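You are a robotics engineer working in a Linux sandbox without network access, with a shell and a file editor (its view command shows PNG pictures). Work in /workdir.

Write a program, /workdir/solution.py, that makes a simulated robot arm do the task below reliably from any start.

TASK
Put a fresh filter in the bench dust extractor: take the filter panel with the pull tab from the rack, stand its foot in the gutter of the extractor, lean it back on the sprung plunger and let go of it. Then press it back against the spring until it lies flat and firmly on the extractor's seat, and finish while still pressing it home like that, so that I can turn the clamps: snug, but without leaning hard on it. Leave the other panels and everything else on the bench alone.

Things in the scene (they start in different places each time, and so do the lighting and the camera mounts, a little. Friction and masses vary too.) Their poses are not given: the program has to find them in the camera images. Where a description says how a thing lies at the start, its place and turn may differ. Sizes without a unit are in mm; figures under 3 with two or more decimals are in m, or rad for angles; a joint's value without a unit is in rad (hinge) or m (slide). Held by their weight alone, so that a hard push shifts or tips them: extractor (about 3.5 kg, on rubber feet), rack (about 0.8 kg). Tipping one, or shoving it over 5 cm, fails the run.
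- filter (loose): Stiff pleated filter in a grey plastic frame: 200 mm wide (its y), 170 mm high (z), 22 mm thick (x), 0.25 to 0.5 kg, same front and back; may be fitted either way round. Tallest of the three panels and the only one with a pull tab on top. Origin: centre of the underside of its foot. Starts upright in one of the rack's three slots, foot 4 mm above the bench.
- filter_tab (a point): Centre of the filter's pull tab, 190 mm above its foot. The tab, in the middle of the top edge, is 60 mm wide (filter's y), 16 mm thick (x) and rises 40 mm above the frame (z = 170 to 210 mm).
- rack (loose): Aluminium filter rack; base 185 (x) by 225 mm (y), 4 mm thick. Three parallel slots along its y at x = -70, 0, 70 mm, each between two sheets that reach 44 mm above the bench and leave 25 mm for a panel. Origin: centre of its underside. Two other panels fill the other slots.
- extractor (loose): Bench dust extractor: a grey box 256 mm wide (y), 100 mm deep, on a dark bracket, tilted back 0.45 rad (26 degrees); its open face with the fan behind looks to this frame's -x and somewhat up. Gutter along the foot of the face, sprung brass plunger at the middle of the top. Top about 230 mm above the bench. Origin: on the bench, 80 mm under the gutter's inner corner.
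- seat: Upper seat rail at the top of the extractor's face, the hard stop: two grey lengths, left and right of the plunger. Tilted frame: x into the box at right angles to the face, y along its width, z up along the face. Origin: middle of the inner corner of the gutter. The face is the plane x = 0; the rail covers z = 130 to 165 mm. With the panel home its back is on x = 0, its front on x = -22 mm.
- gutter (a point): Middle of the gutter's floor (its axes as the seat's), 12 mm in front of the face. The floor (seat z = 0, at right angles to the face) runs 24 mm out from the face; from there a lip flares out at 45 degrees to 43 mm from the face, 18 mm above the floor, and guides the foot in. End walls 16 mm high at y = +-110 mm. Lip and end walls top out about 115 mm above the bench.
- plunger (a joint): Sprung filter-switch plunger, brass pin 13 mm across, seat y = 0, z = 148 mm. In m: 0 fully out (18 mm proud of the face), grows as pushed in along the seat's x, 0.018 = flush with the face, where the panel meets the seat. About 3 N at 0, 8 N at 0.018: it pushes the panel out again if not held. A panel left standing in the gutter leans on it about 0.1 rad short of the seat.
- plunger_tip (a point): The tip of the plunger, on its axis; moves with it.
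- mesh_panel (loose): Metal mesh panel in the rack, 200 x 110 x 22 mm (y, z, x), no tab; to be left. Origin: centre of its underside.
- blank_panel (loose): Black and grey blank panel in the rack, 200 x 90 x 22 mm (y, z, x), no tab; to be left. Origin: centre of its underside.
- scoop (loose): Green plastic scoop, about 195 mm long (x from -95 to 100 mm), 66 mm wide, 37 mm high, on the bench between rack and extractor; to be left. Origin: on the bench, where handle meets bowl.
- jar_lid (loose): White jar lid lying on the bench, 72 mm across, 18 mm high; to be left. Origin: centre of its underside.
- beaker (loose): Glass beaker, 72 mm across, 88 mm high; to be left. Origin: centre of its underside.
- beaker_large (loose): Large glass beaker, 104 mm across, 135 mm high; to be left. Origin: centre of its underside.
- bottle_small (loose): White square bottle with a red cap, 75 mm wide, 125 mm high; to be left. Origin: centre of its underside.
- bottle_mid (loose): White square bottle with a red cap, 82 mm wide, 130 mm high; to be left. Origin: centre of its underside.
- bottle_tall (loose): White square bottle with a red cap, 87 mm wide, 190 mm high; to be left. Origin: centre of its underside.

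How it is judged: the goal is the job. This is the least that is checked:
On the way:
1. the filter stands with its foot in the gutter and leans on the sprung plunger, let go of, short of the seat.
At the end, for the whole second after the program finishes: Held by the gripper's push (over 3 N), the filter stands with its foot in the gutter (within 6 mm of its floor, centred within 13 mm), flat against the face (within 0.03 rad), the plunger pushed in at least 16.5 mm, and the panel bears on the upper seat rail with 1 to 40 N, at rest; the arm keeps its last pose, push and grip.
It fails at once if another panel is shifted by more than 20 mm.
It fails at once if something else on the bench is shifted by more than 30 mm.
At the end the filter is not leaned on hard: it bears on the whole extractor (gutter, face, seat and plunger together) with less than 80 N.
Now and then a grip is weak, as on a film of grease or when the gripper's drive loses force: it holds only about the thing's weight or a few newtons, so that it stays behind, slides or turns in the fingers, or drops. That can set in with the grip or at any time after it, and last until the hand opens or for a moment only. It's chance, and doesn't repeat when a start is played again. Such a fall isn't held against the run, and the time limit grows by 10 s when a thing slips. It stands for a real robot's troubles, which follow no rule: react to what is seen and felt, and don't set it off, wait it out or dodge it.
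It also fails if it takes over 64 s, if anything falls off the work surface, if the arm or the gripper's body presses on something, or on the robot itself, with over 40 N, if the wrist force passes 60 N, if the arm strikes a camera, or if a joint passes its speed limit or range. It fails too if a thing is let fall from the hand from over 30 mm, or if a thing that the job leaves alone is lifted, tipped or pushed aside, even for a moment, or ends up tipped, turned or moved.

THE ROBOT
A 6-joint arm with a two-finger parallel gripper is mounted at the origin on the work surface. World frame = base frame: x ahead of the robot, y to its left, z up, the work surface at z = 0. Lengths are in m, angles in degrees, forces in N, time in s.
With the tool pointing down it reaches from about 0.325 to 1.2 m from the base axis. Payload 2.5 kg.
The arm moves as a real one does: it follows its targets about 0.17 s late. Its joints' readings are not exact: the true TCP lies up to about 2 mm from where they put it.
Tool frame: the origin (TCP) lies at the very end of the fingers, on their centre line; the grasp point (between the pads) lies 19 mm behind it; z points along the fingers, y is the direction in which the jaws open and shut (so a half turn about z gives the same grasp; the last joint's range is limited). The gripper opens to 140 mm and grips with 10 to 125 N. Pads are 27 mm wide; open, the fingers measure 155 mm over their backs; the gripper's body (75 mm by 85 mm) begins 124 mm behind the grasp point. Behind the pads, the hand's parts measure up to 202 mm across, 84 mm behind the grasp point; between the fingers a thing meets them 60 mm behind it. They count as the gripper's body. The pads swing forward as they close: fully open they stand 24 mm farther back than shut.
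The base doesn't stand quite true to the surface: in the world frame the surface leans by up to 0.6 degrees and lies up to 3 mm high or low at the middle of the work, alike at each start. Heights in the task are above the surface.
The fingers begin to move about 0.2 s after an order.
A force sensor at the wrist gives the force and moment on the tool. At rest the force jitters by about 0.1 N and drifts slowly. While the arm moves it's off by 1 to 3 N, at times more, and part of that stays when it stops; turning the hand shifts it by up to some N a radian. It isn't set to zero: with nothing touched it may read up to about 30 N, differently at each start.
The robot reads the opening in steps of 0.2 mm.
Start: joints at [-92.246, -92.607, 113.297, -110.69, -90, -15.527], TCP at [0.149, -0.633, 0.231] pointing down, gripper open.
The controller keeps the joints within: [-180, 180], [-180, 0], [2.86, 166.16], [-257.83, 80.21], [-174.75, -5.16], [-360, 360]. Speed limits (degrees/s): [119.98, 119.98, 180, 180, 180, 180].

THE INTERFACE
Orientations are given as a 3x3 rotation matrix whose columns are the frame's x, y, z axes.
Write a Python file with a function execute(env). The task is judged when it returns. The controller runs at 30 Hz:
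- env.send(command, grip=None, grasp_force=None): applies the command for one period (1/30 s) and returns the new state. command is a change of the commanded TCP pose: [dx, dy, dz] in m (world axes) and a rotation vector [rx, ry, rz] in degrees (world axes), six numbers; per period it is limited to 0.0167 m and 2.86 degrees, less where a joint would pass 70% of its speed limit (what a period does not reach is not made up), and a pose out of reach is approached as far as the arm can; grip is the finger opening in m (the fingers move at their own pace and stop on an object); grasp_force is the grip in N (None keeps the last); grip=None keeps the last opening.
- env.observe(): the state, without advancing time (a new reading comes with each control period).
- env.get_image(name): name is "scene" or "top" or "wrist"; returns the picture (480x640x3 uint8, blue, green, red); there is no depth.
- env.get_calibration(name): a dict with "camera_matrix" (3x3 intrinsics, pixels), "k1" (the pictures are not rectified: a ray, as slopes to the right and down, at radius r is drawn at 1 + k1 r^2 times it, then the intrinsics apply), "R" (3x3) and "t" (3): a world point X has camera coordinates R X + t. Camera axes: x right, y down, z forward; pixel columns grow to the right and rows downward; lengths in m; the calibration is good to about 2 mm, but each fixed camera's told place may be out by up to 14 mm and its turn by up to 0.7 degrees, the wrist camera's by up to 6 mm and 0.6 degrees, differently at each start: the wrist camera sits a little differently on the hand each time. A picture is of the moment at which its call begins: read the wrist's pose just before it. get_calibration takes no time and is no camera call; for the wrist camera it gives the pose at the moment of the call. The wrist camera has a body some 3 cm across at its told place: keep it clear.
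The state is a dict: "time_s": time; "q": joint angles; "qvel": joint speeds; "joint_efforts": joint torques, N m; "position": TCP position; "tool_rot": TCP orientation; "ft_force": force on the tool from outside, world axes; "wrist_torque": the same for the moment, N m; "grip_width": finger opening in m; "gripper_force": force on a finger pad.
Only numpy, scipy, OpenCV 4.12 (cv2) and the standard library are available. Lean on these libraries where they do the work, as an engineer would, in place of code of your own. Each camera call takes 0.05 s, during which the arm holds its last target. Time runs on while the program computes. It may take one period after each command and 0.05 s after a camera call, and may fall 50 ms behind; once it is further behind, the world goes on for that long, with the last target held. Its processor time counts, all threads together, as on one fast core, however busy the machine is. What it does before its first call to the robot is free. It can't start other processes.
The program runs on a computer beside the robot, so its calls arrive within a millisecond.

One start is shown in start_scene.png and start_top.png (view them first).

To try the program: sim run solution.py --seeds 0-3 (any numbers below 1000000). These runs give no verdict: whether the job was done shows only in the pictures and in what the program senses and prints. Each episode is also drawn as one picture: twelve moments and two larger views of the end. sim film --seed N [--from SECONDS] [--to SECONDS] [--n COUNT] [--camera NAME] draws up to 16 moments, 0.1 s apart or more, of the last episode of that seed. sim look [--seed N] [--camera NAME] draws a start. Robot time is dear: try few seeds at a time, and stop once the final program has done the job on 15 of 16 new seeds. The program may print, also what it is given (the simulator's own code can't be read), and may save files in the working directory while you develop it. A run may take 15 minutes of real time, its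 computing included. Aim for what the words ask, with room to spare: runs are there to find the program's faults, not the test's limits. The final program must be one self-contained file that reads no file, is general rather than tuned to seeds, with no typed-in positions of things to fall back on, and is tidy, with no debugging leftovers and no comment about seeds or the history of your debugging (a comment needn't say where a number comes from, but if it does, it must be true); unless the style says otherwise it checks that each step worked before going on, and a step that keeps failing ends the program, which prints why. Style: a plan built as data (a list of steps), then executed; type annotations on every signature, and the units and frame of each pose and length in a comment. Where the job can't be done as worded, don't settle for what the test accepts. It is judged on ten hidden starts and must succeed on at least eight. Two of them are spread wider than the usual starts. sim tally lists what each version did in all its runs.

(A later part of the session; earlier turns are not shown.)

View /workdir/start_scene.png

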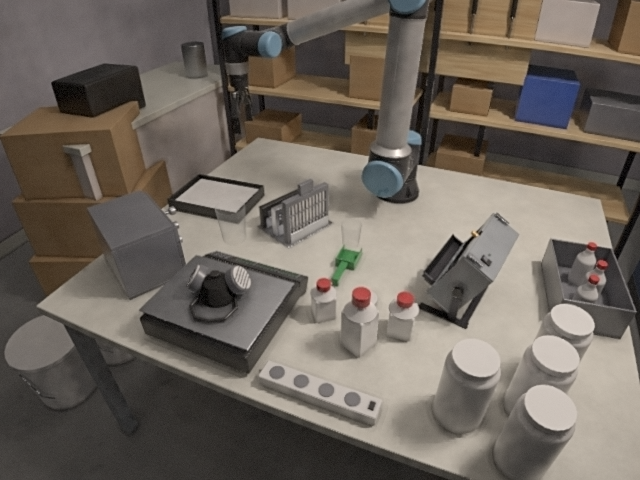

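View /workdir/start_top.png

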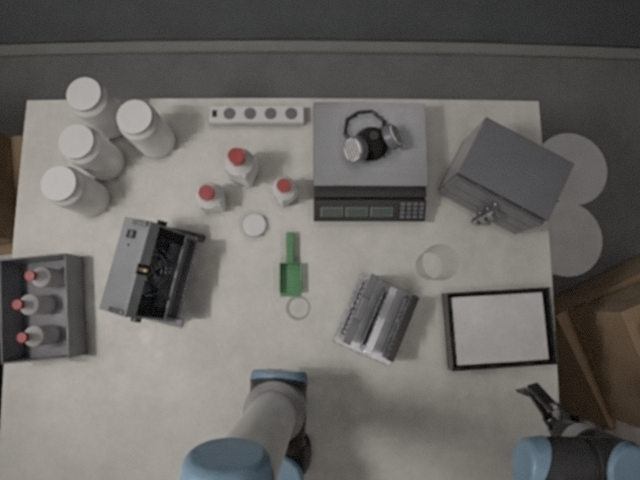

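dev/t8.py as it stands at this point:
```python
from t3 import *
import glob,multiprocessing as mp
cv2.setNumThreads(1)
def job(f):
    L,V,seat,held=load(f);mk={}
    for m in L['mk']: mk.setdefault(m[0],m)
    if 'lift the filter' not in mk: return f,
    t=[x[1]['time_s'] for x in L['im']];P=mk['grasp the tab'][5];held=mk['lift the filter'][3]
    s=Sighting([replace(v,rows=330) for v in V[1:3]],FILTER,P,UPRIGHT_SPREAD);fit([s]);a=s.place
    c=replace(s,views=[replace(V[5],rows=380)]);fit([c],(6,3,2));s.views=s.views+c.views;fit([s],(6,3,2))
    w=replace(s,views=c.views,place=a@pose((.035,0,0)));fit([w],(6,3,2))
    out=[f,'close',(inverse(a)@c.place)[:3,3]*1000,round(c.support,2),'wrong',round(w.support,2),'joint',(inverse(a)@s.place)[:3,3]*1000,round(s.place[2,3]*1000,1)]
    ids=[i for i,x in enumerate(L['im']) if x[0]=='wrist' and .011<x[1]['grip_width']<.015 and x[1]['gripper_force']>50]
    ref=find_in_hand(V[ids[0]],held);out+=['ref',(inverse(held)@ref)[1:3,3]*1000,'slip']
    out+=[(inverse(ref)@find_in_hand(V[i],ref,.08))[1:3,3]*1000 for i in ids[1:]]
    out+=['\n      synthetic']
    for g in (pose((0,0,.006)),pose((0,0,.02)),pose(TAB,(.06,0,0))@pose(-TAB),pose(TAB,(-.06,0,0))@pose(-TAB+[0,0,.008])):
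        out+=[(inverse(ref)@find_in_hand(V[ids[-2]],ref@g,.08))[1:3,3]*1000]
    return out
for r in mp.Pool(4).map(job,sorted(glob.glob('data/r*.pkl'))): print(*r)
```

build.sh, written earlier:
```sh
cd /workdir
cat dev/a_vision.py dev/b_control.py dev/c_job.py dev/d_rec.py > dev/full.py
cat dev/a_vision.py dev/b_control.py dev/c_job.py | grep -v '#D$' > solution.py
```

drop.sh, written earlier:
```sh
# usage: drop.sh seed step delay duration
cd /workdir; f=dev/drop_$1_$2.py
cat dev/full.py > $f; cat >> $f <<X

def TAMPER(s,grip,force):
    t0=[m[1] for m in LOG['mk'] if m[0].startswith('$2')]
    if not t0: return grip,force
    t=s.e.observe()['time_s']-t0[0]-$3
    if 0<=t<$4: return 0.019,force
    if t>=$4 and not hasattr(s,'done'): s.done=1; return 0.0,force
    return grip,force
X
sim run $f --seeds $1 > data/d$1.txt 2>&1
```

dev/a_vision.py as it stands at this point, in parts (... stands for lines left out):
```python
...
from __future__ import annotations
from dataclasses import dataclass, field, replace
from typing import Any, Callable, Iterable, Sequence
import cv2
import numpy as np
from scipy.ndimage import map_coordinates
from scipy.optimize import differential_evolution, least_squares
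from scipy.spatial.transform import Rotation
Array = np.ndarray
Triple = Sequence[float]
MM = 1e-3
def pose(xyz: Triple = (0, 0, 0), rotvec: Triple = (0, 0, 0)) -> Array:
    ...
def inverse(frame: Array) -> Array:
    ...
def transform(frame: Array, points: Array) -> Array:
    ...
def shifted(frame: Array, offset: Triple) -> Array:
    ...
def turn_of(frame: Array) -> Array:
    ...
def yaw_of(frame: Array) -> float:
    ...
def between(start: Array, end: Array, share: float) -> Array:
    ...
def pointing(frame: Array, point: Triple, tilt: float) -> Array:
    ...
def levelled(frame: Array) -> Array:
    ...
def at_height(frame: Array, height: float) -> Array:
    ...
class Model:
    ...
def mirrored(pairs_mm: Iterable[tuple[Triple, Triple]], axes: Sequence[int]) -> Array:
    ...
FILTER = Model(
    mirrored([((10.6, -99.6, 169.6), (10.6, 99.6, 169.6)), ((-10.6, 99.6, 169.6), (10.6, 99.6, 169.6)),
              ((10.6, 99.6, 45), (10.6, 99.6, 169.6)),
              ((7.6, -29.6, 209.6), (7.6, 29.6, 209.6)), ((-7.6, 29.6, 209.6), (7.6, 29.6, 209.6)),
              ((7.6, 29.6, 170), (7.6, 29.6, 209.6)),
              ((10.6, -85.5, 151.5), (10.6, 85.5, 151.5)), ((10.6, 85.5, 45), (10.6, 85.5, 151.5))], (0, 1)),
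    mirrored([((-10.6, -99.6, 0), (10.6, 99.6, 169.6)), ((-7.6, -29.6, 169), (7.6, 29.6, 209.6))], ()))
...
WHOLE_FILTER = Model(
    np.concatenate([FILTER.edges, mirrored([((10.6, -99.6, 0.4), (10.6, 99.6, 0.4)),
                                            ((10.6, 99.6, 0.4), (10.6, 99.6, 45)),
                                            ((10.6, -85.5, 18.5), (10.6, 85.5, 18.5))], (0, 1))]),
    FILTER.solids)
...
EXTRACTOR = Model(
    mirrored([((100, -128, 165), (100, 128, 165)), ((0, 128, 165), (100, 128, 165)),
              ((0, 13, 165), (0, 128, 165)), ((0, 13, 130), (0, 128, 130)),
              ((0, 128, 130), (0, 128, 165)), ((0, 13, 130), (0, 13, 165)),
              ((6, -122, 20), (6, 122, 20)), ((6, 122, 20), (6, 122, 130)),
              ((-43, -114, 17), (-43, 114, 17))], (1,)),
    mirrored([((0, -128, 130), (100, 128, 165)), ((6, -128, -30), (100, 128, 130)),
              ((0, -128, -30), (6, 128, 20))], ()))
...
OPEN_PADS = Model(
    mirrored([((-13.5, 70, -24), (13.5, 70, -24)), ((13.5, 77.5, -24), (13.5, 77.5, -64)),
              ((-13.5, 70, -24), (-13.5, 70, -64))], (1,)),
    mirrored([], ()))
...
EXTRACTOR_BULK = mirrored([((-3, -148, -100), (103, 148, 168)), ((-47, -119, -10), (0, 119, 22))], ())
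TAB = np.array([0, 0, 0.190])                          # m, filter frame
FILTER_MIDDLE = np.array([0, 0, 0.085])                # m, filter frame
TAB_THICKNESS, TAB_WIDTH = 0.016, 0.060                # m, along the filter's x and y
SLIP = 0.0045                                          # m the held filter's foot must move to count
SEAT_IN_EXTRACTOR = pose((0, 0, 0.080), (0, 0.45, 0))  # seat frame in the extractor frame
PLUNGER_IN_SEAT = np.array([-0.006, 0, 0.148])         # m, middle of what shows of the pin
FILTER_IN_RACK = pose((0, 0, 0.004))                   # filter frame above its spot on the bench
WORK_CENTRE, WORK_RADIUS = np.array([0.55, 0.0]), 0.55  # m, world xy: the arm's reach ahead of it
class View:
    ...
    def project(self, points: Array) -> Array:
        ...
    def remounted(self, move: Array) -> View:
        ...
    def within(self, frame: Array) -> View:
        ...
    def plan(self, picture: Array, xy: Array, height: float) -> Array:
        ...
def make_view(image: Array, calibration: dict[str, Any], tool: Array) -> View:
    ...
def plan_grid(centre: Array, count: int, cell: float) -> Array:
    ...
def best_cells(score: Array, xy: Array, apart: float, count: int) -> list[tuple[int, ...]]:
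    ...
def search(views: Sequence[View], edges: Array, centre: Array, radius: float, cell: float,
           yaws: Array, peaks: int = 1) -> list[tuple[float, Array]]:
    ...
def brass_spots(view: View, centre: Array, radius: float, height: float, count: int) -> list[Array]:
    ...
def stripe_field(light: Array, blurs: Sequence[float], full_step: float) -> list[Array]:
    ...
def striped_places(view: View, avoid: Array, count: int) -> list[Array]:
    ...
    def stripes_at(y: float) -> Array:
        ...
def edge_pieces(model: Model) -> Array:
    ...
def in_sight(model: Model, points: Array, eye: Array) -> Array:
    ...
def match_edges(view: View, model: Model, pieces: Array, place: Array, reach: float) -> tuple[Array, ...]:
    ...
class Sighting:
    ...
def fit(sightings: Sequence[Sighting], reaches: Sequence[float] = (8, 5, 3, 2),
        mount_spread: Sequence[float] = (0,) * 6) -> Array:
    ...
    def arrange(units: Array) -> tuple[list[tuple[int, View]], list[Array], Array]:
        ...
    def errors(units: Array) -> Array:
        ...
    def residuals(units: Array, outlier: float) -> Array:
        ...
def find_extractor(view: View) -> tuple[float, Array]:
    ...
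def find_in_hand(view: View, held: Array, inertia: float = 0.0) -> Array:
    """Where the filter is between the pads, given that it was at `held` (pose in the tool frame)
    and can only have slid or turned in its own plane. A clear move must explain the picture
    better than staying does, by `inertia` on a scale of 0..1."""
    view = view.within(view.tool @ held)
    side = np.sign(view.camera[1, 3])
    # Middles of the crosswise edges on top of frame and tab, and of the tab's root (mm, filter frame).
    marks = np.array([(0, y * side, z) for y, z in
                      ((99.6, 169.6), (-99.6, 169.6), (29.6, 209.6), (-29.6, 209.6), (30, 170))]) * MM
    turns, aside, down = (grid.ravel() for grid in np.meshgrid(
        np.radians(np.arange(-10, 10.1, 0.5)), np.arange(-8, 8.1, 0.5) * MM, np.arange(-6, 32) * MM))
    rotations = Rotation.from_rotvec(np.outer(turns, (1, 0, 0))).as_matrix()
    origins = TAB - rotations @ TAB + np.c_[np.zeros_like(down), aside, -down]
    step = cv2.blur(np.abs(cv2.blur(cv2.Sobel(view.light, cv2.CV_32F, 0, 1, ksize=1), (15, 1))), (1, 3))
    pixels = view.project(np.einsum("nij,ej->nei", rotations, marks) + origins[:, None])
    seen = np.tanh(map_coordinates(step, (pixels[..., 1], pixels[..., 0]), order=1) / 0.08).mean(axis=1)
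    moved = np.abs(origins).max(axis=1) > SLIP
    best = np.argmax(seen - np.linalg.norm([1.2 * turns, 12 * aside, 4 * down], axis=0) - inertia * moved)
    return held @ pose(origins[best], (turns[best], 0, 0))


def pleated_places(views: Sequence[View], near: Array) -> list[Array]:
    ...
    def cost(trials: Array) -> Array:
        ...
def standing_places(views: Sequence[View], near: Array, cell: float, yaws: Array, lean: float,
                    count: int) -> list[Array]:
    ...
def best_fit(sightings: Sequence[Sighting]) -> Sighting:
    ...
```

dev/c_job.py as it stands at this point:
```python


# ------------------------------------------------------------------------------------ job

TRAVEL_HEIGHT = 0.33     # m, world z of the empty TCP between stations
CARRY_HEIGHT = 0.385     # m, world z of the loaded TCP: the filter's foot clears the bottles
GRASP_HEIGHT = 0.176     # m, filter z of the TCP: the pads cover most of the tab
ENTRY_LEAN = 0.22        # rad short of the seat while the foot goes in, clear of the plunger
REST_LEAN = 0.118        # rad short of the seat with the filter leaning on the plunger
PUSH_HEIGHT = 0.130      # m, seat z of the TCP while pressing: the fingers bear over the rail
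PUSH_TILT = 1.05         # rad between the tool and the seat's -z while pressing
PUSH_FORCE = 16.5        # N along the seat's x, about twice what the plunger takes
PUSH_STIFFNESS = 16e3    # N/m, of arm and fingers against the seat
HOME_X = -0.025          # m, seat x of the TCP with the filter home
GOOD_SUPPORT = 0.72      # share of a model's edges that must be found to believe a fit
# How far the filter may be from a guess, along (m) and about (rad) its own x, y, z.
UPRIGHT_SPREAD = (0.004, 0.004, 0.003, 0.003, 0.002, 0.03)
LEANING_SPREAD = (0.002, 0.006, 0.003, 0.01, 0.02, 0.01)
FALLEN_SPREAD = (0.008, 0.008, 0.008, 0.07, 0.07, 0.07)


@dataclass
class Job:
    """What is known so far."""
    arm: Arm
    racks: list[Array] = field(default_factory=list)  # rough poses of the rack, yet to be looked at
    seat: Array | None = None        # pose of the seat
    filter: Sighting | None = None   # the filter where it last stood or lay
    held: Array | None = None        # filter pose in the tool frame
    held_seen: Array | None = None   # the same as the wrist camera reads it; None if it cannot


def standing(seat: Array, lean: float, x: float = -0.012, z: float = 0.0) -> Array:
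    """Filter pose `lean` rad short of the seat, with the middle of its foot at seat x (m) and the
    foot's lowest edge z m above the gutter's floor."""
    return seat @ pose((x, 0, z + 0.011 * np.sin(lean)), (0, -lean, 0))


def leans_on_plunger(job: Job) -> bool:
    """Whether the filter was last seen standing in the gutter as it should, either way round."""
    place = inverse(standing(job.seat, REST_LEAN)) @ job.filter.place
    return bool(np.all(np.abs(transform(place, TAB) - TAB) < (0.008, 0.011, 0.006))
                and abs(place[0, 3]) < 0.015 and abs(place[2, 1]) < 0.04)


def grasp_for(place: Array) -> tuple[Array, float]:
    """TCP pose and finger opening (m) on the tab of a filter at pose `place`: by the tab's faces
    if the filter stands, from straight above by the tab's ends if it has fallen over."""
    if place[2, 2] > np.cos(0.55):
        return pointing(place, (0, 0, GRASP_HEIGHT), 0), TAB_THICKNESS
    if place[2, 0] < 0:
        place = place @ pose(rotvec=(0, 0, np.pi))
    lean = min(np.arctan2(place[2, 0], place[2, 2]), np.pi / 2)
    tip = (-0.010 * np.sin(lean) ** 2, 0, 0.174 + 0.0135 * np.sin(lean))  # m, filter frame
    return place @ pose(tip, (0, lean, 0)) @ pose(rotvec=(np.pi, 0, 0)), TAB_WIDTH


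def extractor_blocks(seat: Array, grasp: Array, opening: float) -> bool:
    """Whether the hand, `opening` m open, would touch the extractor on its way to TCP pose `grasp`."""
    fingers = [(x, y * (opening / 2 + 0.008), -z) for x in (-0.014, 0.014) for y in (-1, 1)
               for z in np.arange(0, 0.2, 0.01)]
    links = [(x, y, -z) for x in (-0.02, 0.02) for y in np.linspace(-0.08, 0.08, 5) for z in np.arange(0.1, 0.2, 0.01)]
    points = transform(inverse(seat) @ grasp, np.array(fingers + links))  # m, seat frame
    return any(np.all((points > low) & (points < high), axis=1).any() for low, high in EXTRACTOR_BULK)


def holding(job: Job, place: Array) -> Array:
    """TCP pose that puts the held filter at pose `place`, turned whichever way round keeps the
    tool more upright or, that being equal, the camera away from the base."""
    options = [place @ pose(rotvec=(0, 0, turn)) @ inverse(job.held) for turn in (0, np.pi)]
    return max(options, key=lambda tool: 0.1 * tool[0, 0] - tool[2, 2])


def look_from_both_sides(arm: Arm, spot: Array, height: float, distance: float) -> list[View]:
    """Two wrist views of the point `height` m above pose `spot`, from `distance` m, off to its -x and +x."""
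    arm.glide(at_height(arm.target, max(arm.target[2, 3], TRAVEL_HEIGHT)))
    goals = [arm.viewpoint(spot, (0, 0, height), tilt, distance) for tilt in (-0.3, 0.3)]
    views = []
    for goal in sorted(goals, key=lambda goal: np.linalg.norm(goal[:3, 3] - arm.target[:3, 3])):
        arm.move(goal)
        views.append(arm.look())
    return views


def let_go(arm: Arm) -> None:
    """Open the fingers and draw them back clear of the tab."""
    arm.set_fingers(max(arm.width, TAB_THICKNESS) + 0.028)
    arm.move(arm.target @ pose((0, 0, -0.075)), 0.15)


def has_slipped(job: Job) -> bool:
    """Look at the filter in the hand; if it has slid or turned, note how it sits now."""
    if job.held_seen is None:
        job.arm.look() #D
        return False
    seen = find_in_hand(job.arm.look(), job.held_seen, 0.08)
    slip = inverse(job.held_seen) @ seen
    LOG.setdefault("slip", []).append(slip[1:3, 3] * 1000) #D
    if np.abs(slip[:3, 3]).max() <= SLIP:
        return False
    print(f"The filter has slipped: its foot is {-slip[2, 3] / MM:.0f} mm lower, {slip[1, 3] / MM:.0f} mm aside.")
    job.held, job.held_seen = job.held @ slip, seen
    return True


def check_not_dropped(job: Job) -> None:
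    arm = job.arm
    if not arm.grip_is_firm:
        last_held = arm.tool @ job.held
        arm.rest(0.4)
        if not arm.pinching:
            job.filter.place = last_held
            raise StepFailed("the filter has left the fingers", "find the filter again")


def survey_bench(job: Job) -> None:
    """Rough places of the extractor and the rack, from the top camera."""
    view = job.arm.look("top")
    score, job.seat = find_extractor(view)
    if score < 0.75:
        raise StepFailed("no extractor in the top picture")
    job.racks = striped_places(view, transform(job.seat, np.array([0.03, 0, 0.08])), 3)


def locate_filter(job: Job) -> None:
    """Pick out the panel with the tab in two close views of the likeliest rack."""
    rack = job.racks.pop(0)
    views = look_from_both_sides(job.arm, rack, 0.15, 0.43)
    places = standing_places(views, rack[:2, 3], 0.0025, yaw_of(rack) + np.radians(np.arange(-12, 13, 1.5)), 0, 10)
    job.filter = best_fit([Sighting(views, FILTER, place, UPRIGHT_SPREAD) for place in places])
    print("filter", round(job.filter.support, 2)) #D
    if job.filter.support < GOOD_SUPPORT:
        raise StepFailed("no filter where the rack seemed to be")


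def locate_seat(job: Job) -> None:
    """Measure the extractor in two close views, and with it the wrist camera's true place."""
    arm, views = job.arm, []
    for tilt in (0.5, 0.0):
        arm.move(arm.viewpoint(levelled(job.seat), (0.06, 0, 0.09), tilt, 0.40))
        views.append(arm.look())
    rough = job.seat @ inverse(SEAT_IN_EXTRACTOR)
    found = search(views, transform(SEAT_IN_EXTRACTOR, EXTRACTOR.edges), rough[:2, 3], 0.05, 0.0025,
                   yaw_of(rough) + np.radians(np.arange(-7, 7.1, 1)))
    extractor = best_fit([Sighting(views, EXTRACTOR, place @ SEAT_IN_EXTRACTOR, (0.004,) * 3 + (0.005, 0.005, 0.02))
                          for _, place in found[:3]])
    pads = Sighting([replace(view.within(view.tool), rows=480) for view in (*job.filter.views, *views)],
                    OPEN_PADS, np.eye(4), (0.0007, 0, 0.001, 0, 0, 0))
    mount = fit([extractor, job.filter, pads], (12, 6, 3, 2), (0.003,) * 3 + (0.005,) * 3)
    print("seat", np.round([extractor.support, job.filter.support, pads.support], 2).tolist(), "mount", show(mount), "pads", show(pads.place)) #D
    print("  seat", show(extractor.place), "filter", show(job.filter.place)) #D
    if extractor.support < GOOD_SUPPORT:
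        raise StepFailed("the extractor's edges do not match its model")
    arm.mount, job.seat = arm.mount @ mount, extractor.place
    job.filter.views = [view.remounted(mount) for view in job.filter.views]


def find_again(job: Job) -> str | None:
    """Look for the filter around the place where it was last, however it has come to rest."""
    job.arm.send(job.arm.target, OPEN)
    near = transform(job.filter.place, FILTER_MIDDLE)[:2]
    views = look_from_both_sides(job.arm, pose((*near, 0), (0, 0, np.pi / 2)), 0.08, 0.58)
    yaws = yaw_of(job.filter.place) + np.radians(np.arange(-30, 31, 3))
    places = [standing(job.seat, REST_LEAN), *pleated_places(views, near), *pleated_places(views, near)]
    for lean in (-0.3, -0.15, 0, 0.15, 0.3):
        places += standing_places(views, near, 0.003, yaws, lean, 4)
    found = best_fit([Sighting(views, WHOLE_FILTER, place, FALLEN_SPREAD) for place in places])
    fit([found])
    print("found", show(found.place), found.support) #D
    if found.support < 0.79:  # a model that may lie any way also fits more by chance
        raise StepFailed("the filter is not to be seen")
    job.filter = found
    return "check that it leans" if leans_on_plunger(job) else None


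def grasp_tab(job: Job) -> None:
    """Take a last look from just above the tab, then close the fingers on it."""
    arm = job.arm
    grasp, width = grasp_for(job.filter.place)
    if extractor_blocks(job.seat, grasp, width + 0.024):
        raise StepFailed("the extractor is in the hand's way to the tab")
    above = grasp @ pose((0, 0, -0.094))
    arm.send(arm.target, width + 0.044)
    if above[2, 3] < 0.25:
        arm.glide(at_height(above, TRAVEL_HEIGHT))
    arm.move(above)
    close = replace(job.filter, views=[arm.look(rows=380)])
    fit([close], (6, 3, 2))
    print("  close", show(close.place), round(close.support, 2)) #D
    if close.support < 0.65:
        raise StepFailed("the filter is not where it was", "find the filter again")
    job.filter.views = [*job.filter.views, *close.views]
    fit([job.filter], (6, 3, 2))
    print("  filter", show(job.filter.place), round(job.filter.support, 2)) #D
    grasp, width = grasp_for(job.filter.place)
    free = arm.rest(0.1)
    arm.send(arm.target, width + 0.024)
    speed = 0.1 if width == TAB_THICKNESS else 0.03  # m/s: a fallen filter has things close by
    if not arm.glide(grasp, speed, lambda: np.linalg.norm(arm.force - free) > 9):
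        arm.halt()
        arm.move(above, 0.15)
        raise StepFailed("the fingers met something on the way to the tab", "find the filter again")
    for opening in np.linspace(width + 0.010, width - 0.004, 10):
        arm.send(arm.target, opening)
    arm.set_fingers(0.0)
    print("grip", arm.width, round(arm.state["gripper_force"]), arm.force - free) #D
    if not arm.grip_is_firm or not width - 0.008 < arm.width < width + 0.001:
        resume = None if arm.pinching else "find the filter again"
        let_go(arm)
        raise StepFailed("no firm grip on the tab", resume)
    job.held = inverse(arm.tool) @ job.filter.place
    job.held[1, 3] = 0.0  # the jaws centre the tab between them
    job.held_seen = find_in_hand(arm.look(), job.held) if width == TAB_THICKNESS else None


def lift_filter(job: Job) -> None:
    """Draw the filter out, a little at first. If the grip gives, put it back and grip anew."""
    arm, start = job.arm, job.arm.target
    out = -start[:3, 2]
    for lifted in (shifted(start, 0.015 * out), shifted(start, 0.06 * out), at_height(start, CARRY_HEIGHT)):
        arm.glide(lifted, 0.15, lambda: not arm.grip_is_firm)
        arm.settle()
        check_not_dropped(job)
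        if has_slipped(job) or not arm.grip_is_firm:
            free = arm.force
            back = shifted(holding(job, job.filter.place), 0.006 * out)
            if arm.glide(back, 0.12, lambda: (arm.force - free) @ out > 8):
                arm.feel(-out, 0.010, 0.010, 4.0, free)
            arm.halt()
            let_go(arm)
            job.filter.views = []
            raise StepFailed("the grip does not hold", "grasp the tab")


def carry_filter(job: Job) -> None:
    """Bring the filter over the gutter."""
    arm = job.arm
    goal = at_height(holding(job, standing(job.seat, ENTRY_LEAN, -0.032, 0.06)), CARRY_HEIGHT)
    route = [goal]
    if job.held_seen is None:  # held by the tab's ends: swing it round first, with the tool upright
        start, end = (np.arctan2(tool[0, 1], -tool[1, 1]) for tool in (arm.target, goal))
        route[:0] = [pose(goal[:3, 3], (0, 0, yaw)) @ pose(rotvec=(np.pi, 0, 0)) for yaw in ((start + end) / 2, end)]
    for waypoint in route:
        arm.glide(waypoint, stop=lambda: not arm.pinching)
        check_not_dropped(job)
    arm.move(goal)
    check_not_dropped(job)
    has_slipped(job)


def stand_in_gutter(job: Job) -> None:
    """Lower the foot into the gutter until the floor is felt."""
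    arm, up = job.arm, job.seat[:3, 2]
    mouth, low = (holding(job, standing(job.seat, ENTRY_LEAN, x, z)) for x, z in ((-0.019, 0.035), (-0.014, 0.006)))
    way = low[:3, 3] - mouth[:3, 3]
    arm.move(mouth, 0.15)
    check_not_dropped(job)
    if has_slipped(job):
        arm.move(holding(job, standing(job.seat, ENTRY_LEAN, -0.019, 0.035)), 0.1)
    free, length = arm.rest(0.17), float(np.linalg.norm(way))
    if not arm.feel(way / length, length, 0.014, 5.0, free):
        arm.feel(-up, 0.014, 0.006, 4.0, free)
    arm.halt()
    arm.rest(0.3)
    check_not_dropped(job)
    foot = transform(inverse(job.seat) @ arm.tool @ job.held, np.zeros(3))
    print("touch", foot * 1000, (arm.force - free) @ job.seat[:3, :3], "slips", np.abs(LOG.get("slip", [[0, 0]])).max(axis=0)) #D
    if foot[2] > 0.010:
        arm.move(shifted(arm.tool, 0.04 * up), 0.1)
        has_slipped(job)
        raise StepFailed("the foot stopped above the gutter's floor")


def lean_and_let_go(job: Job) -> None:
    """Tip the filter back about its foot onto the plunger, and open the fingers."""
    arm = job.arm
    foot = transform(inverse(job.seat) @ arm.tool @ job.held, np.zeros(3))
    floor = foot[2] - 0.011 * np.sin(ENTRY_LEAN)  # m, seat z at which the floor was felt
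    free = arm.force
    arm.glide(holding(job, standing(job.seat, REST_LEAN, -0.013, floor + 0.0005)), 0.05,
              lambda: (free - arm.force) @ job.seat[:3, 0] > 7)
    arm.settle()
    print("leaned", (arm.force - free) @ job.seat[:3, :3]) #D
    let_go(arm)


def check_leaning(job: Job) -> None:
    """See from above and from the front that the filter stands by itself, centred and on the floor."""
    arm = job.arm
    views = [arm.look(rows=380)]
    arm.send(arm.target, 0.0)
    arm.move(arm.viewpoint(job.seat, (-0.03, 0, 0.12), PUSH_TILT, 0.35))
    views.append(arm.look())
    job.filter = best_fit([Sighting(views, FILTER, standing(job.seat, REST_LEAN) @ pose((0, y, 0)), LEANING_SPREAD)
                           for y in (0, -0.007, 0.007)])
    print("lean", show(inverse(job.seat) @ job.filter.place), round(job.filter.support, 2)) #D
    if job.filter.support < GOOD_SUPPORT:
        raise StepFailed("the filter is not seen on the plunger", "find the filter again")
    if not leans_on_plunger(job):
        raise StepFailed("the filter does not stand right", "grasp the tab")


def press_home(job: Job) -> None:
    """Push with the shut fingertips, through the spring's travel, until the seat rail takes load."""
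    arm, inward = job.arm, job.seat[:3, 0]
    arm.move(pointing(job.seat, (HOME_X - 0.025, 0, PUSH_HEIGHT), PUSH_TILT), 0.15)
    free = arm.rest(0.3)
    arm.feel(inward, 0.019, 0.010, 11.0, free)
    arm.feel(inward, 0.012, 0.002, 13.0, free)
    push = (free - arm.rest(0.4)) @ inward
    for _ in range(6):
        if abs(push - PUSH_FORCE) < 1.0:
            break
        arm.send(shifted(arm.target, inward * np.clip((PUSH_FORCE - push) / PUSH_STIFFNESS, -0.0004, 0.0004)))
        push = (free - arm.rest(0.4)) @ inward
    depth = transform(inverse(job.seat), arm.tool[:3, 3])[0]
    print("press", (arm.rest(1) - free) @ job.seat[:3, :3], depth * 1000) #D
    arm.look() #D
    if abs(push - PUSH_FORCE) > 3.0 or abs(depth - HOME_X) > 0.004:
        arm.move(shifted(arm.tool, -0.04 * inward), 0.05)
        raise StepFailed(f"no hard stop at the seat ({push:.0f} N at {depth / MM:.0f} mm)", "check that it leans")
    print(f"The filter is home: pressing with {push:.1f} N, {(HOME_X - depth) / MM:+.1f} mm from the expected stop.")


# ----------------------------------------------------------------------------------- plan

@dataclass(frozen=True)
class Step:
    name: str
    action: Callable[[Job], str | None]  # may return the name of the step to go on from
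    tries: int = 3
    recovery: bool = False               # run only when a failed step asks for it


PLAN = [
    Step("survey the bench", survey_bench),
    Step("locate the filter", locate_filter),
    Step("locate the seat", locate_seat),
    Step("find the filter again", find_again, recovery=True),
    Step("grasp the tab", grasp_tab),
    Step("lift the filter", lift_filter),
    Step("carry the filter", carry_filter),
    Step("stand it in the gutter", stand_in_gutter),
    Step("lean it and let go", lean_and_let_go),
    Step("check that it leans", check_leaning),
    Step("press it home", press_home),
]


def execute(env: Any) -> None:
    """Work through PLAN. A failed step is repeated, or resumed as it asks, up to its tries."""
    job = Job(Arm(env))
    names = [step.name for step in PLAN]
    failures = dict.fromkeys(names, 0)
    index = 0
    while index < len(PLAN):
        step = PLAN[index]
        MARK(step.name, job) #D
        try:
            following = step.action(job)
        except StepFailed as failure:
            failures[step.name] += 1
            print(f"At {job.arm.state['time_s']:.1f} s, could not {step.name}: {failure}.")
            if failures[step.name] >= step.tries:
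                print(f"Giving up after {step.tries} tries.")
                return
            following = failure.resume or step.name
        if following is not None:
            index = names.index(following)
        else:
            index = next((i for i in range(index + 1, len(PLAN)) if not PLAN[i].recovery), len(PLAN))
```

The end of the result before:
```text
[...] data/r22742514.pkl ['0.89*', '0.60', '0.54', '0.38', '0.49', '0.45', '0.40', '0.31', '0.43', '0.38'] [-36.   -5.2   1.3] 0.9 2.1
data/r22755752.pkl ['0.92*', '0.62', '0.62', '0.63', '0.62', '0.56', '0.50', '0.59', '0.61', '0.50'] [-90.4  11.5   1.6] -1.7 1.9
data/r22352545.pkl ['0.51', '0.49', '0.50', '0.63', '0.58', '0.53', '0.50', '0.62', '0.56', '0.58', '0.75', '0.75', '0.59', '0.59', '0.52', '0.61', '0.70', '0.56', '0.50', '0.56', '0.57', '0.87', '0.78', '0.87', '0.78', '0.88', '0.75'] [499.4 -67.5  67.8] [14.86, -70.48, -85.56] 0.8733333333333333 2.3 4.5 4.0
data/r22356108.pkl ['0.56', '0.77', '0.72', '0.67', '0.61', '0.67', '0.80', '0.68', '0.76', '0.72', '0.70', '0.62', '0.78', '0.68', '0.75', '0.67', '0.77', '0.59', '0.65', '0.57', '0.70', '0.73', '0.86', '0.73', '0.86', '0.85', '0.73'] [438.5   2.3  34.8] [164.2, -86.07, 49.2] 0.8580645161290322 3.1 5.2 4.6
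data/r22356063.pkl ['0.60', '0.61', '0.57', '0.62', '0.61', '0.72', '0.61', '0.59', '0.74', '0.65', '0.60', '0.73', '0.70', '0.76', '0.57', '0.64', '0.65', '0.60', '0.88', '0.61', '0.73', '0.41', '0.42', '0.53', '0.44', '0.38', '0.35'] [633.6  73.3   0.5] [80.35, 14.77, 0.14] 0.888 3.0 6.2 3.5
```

```bash
cd /workdir; python3 - <<'E'
s=open('dev/a_vision.py').read()
a=s.index("    step = cv2.blur(np.abs(cv2.blur(");b=s.index("    moved = np.abs(origins)")
s=s[:a]+'''    step = np.abs(cv2.blur(cv2.Sobel(view.light, cv2.CV_32F, 0, 1, ksize=1), (15, 1)))
    crests = np.tanh(step / 0.06) * (step >= cv2.dilate(step, np.ones((5, 1), np.uint8)))
    crests = cv2.filter2D(crests, -1, np.array([[0.2], [0.7], [1], [0.7], [0.2]]))
    pixels = view.project(np.einsum("nij,ej->nei", rotations, marks) + origins[:, None])
    seen = map_coordinates(crests, (pixels[..., 1], pixels[..., 0]), order=1).mean(axis=1)
'''+s[b:]
s=s.replace("[1.2 * turns, 12 * aside, 4 * down]","[0.6 * turns, 12 * aside, 3 * down]")
open('dev/a_vision.py','w').write(s)
E
sh dev/build.sh; OMP_NUM_THREADS=1 python3 dev/t8.py | sed 's/close.* ref/ref/'
```

```text
data/r21570733.pkl ref [-16.4   4.6] slip [-0.  0.] [10.1 -5.9] [12.4 -1.7] [14.6 -2.6] [-0.  0.] 
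      synthetic [14.6 -2.6] [14.6 -2.6] [14.1 -2.5] [14.6 -2.8]
data/r21858581.pkl ref [-0.  0.] slip [-0.  0.] [-0.  0.] [-0.  0.] [ 4.3 -4. ] [-0.5  0. ] [-0.5  0. ] 
      synthetic [-0.5  0. ] [-0.5 -0. ] [-0.7 -0. ] [-0.3  0. ]
data/r21859570.pkl ref [2. 1.] slip [0. 0.] [0. 0.] [0. 0.] [0. 0.] [0. 0.] [0. 0.] 
      synthetic [0. 0.] [0. 0.] [-0.2  0. ] [0.2 0. ]
data/r21861627.pkl ref [-1.2  1. ] slip [1.2 0. ] [-1.7  1. ] [-1.7  1. ] [ 1.2 -1. ] [ 0.7 -1. ] [-4.3  3. ] 
      synthetic [-3.8  2. ] [-3.8  2. ] [ 0.5 -1.1] [-3.5  2.1]
data/r21865712.pkl ref [ 5.  -1.9] slip [-0. -0.] [-2.2  2. ] [-3.3  2. ] [-2.3  0. ] [-4.5  2.1] [-2.3  0. ] 
      synthetic [-4.5  2.1] [-9.3  6.2] [10.9 -3.7] [-9.2  6.3]
data/r21994816.pkl ref [-1.2  1. ] slip [-0. -1.] [-0. -1.] [-0. -1.] [ 2.7 -3. ] [-0. -1.] [-2.2  1. ] 
      synthetic [-0. -1.] [-0. -1.] [-0.1 -1. ] [-1.5  0. ]
data/r21997328.pkl ref [-4. -4.] slip [0. 0.] [0. 0.] [1.7 1. ] [1.5 2. ] [-1.2  0. ] [0.5 0. ] 
      synthetic [2.5 3. ] [-1.2  0. ] [15.7 -1.4] [-1. -0.]
data/r21998407.pkl ref [-0.5 -1. ] slip [-1.7 -1. ] [0. 0.] [-1.7 -1. ] [1.7 1. ] [3.8 2. ] [1.7 1. ] 
      synthetic [3.8 2. ] [3.8 2. ] [2.3 2.1] [2.5 2. ]
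data/r21999956.pkl ref [-1.2  0. ] slip [4.5 1.1] [4.5 1.1] [4.5 1.1] [1.7 0. ] [ 1.8 -1. ] [ 1.8 -1. ] 
      synthetic [ 1.8 -1. ] [ 1.8 -1. ] [7.8 4.2] [ 2.  -0.9]
data/r22107921.pkl ref [-1.2  2. ] slip [-1.7  0. ] [-1.7  0. ] [-1.7  0. ] 
      synthetic [-1.7  0. ] [-1.7  0. ] [-0.2  0. ] [-1.5  0. ]
data/r22111295.pkl ref [ 1. -1.] slip [0. 0.] [-0.5  1. ] [-0.5  1. ] 
      synthetic [-0.5  1. ] [-0.5  1. ] [-0.8  1. ] [-0.2  1. ]
data/r22117516.pkl ref [ 2.2 -2. ] slip [-0. -0.] [-2.2  2. ] [-3.8  3. ] [1.8 1. ] 
      synthetic [-3.8  3. ] [-3.8  3. ] [-2.5  3. ] [-3.9  3.1]
data/r22144209.pkl ref [ 2. -1.] slip [ 1.7 -1. ] [-3.2  3. ] 
      synthetic [-1.5  2. ] [ 1.7 -1. ] [ 1. -0.] [-9.8  7.3]
data/r22340577.pkl
data/r22352545.pkl ref [1.7 2. ] slip [-0. -0.] [-0. -0.] [-0. -0.] 
      synthetic [-0. -0.] [-0. -0.] [7.3 4.1] [0.2 0. ]
data/r22356063.pkl ref [-9.8  6.2] slip [-0.  0.] [-0.  0.] [ 5.8 -5. ] 
      synthetic [0.2 2. ] [-0.  0.] [ 8.6 -2.8] [-7.2  9.2]
data/r22356108.pkl ref [-0.5  1. ] slip [0. 0.] [-2.2  1. ] [0. 0.] 
      synthetic [-2.7  2. ] [-2.2  1. ] [-0.8  1. ] [-1.9  1. ]
data/r22708789.pkl ref [-1.7  1. ] slip [-0.  0.] [-0.5  1. ] [-0.  0.] 
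      synthetic [-0.5  1. ] [-0.5  1. ] [-0.8  1. ] [-0.3  0. ]
data/r22725854.pkl ref [-7.3  5.2] slip [0.5 1. ] [0.5 1. ] [0.5 1. ] [2.2 1. ] [ 2.8 -4. ] [3.5 0.1] [ 2.8 -4. ] 
      synthetic [3.5 0.1] [3.5 0.1] [ 7.9 -1.9] [-12.7   5.4]
data/r22742514.pkl ref [ 3.2 -1. ] slip [-2.7  1. ] [-3.2  2. ] [ 3.2 -2. ] [ 1.5 -2. ] [ 3.2 -2. ] [-2.2  2. ] [-1.  1.] [-0.  0.] [-3.7  3. ] 
      synthetic [-2.7  2. ] [-2.7  2. ] [-0.2  0. ] [-0.3  0. ]
data/r22755752.pkl ref [-5.  -3.9] slip [ 2.8 -1. ] [ 4.5 -1.9] [ 4.5 -1.9] 
      synthetic [ 4.5 -1.9] [ 4.5 -1.9] [ 4.4 -2. ] [ 4.6 -1.9]
```

```bash
cd /workdir; python3 - <<'E'
def sub(s,a,b):
    assert a in s,a
    return s.replace(a,b)
s=open('dev/a_vision.py').read()
a=s.index("    step = np.abs(cv2.blur(cv2.Sobel(view.light, cv2.CV_32F, 0, 1");b=s.index("    moved = np.abs(origins)")
s=s[:a]+'''    step = cv2.blur(np.abs(cv2.blur(cv2.Sobel(view.light, cv2.CV_32F, 0, 1, ksize=1), (15, 1))), (1, 3))
    pixels = view.project(np.einsum("nij,ej->nei", rotations, marks) + origins[:, None])
    seen = np.tanh(map_coordinates(step, (pixels[..., 1], pixels[..., 0]), order=1) / 0.08).mean(axis=1)
'''+s[b:]
s=sub(s,"[0.6 * turns, 12 * aside, 3 * down]","[1.2 * turns, 12 * aside, 4 * down]")
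open('dev/a_vision.py','w').write(s)
s=open('dev/b_control.py').read()
s=sub(s,'''    @property
    def width''','''    @property
    def moment(self) -> Array:
        """Wrist moment (N m, world axes), not zeroed."""
        return np.array(self.state["wrist_torque"])

    @property
    def width''')
open('dev/b_control.py','w').write(s)
s=open('dev/c_job.py').read()
a=s.index("def stand_in_gutter");b=s.index("def lean_and_let_go")
s=s[:a]+'''def stand_in_gutter(job: Job) -> None:
    """Lower the foot into the gutter until the floor is felt."""
    arm = job.arm
    inward, along, up = job.seat[:3, :3].T
    mouth, low = standing(job.seat, ENTRY_LEAN, -0.019, 0.035), standing(job.seat, ENTRY_LEAN, -0.014, 0.006)
    arm.move(holding(job, mouth), 0.15)
    check_not_dropped(job)
    if has_slipped(job):
        arm.move(holding(job, mouth), 0.1)
    free, free_moment = arm.rest(0.17), arm.moment
    way = low[:3, 3] - mouth[:3, 3]
    length = float(np.linalg.norm(way))
    if not arm.feel(way / length, length, 0.014, 5.0, free):
        arm.feel(-up, 0.014, 0.006, 4.0, free)
    roll = (arm.moment - free_moment) @ inward  # N m; its sign tells which end of the foot touches
    arm.halt()
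    arm.rest(0.3)
    check_not_dropped(job)
    print("touch", (inverse(job.seat) @ arm.tool @ job.held)[:3, 3] * 1000, (arm.force - free) @ job.seat[:3, :3], round(roll, 2), "slips", np.abs(LOG.get("slip", [[0, 0]])).max(axis=0)) #D
    if foot_height(job) > 0.008:
        arm.move(shifted(arm.tool, 0.03 * up), 0.1)
        if not has_slipped(job) and abs(roll) > 0.25:  # it stood on an end wall
            job.held = shifted(job.held, 0.008 * np.sign(roll) * along @ arm.tool[:3, :3])
        raise StepFailed("the foot stopped above the gutter's floor")


'''+s[b:]
s=sub(s,'''    foot = transform(inverse(job.seat) @ arm.tool @ job.held, np.zeros(3))
    floor = foot[2] - 0.011 * np.sin(ENTRY_LEAN)  # m, seat z at which the floor was felt
''','')
s=sub(s,"floor + 0.0005","foot_height(job) + 0.0005")
s=sub(s,"def look_from_both_sides",'''def foot_height(job: Job) -> float:
    """Seat z (m) of the lowest edge of the held filter's foot."""
    edges = transform(inverse(job.seat) @ job.arm.tool @ job.held, np.array([(-0.011, 0, 0), (0.011, 0, 0)]))
    return float(edges[:, 2].min())


def look_from_both_sides''')
open('dev/c_job.py','w').write(s)
E
sh dev/build.sh
# development-only: pretend the filter sits 13 mm aside, to exercise the end-wall reaction
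sed 's/^    job.held\[1, 3\] = 0.0.*/    job.held[1, 3] = 0.0; job.held_seen0 = job.held.copy()/; s/^    job.held_seen = find_in_hand(arm.look(), job.held) if.*/&\n    job.held[0, 3] += 0.013/' dev/full.py > dev/aside.py
sim run dev/aside.py --seeds 14 > data/d14.txt 2>&1 & sh dev/drop.sh 8 stand 0.1 0.3 & sh dev/drop.sh 7 carry 1.3 0.3 & sim run dev/full.py --seeds 25 > data/d25.txt 2>&1 & wait; cat data/d{14,8,7,25}.txt
```

```text
seed 14: ran (35.28 s, 0.99 s of it while the program computed)
  peaks (forces smoothed over 0.04 s; joint_speed as a share of its limit): {'wrist_N': 7.42, 'joint_speed': 0.42}
  printed:
    filter 0.9
    seat [0.88, 0.9, 0.64] mount [-1.6 -2.4  0.3] [0.3, 0.08, -0.07] pads [-0.2  0.  -0.4] [0.0, 0.0, 0.0]
      seat [607.6 277.3  77.9] [102.49, 25.74, 0.47] filter [ 408.7 -281.8    1.8] [65.99, -0.01, -0.03]
      close [ 409.1 -281.6    2.9] [66.13, -0.02, -0.0] 0.74
      filter [ 409.  -281.6    2.1] [66.11, -0.03, -0.04] 0.86
    grip 0.012595 108 [-0.9  0.1  5.1]
    touch [-14.8  -0.   14.3] [-0.8 -0.9  4.2] -0.27 slips [2.7 2. ]
    At 26.0 s, could not stand it in the gutter: the foot stopped above the gutter's floor.
    touch [-14.8  -0.2  14.5] [-1.1 -0.9  4.9] -0.31 slips [2.7 2. ]
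    At 30.0 s, could not stand it in the gutter: the foot stopped above the gutter's floor.
    touch [-14.8  -0.2  14.5] [-0.9 -0.8  5. ] -0.28 slips [2.7 2. ]
    At 33.9 s, could not stand it in the gutter: the foot stopped above the gutter's floor.
    Giving up after 3 tries.
    times [('survey', 0.0), ('locate', 0.0), ('locate', 4.7), ('grasp', 9.1), ('lift', 14.8), ('carry', 18.1), ('stand', 21.4), ('stand', 26.0), ('stand', 30.0)]
    data/r23067724.pkl
seed 14 drawn, picture: /workdir/pics/film_24_14.png
1 run
seed 8: ran (48.73 s, 12.66 s of it while the program computed)
  peaks (forces smoothed over 0.04 s; joint_speed as a share of its limit): {'wrist_N': 6.77, 'joint_speed': 0.63}
  printed:
    filter 0.93
    seat [0.87, 0.91, 0.68] mount [ 1.6 -1.8  1.9] [-0.16, -0.08, -0.02] pads [-0.2  0.   0.3] [0.0, 0.0, 0.0]
      seat [395.1 219.   79.1] [99.83, 26.15, 0.03] filter [ 523.9 -315.4    1.2] [66.41, -0.0, -0.03]
      close [ 523.5 -315.4    1.8] [66.01, -0.02, -0.04] 0.93
      filter [ 523.8 -315.6    1.6] [66.22, 0.0, -0.08] 0.91
    grip 0.015114 32 [ 1.2 -0.5  1.4]
    At 16.5 s, could not grasp the tab: no firm grip on the tab.
      close [ 523.8 -315.9    2.1] [65.83, -0.01, -0.09] 0.95
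      filter [ 523.9 -315.6    1.8] [66.13, 0.0, -0.14] 0.91
    grip 0.012595 108 [-0.3  0.1  4.8]
    At 27.5 s, could not stand it in the gutter: the filter has left the fingers.
    found [428.5 211.4  -2.8] [100.05, 17.16, -3.92] 0.7744360902255639
    At 30.8 s, could not find the filter again: the filter is not to be seen.
    found [428.2 211.5  -2.9] [100.05, 17.11, -3.93] 0.7727272727272727
    At 37.9 s, could not find the filter again: the filter is not to be seen.
    found [420.2 210.3  -2.2] [100.08, 17.07, -1.17] 0.7286821705426356
    At 44.1 s, could not find the filter again: the filter is not to be seen.
    Giving up after 3 tries.
    times [('survey', 0.0), ('locate', 0.0), ('locate', 4.7), ('grasp', 9.1), ('grasp', 16.5), ('lift', 19.3), ('carry', 22.7), ('stand', 25.9), ('find', 27.5), ('find', 30.8), ('find', 37.9)]
    data/r23109538.pkl
seed 8 drawn, picture: /workdir/pics/film_27_8.png
1 run
seed 7: ran (28.08 s, 4.95 s of it while the program computed)
  peaks (forces smoothed over 0.04 s; joint_speed as a share of its limit): {'wrist_N': 5.75, 'joint_speed': 0.54}
  printed:
    filter 0.92
    seat [0.83, 0.92, 0.69] mount [1.2 0.  1.2] [0.32, -0.02, 0.16] pads [-0.   0.  -0.6] [0.0, 0.0, 0.0]
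      seat [480.6 159.3  78.6] [81.12, 25.8, 0.52] filter [ 516.9 -303.7    2.6] [87.56, 0.03, 0.11]
      close [ 516.7 -303.7    2.1] [87.42, 0.04, 0.13] 0.93
      filter [ 516.7 -303.8    2.4] [87.51, 0.06, 0.15] 0.93
    grip 0.012595 108 [-0.1 -0.3  4.5]
    At 20.3 s, could not carry the filter: the filter has left the fingers.
    found [405.6 -19.2   8. ] [-97.13, -53.41, 1.75] 0.8579881656804734
    At 23.1 s, could not grasp the tab: the extractor is in the hand's way to the tab.
    At 23.1 s, could not grasp the tab: the extractor is in the hand's way to the tab.
    At 23.1 s, could not grasp the tab: the extractor is in the hand's way to the tab.
    Giving up after 3 tries.
    times [('survey', 0.0), ('locate', 0.0), ('locate', 5.0), ('grasp', 9.2), ('lift', 14.6), ('carry', 18.0), ('find', 20.3), ('grasp', 23.1), ('grasp', 23.1), ('grasp', 23.1)]
    data/r23040686.pkl
seed 7 drawn, picture: /workdir/pics/film_25_7.png
1 run
seed 25: ran (40.21 s, 1.12 s of it while the program computed)
  peaks (forces smoothed over 0.04 s; joint_speed as a share of its limit): {'wrist_N': 18.99, 'joint_speed': 0.37}
  printed:
    filter 0.95
    seat [0.85, 0.96, 0.68] mount [ 3.2 -2.   0.7] [0.32, 0.19, 0.05] pads [-0.2  0.   0.3] [0.0, 0.0, 0.0]
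      seat [582.2  81.   79. ] [85.53, 25.94, 0.1] filter [ 470.1 -303.7    1.8] [-77.14, 0.09, -0.04]
      close [ 469.2 -303.9    2.3] [-77.8, 0.1, -0.01] 0.9
      filter [ 470.  -303.9    2.4] [-77.37, 0.11, -0.05] 0.91
    grip 0.012595 108 [-0.3  0.4  5.1]
    touch [-13.7   0.   -0.1] [-0.4 -0.2  3.6] 0.07 slips [0. 1.]
    leaned [ 0.4  0.3 -3.4]
    lean [-9.7 -1.   2. ] [-0.42, -7.51, -0.1] 0.79
    press [-16.    5.2   8.7] -25.66481230778801
    The filter is home: pressing with 15.9 N, +0.7 mm from the expected stop.
    times [('survey', 0.0), ('locate', 0.0), ('locate', 5.4), ('grasp', 9.2), ('lift', 14.3), ('carry', 17.7), ('stand', 20.2), ('lean', 25.7), ('check', 28.6), ('press', 30.7)]
    data/r23080740.pkl
seed 25 drawn, picture: /workdir/pics/film_26_25.png
1 run
```

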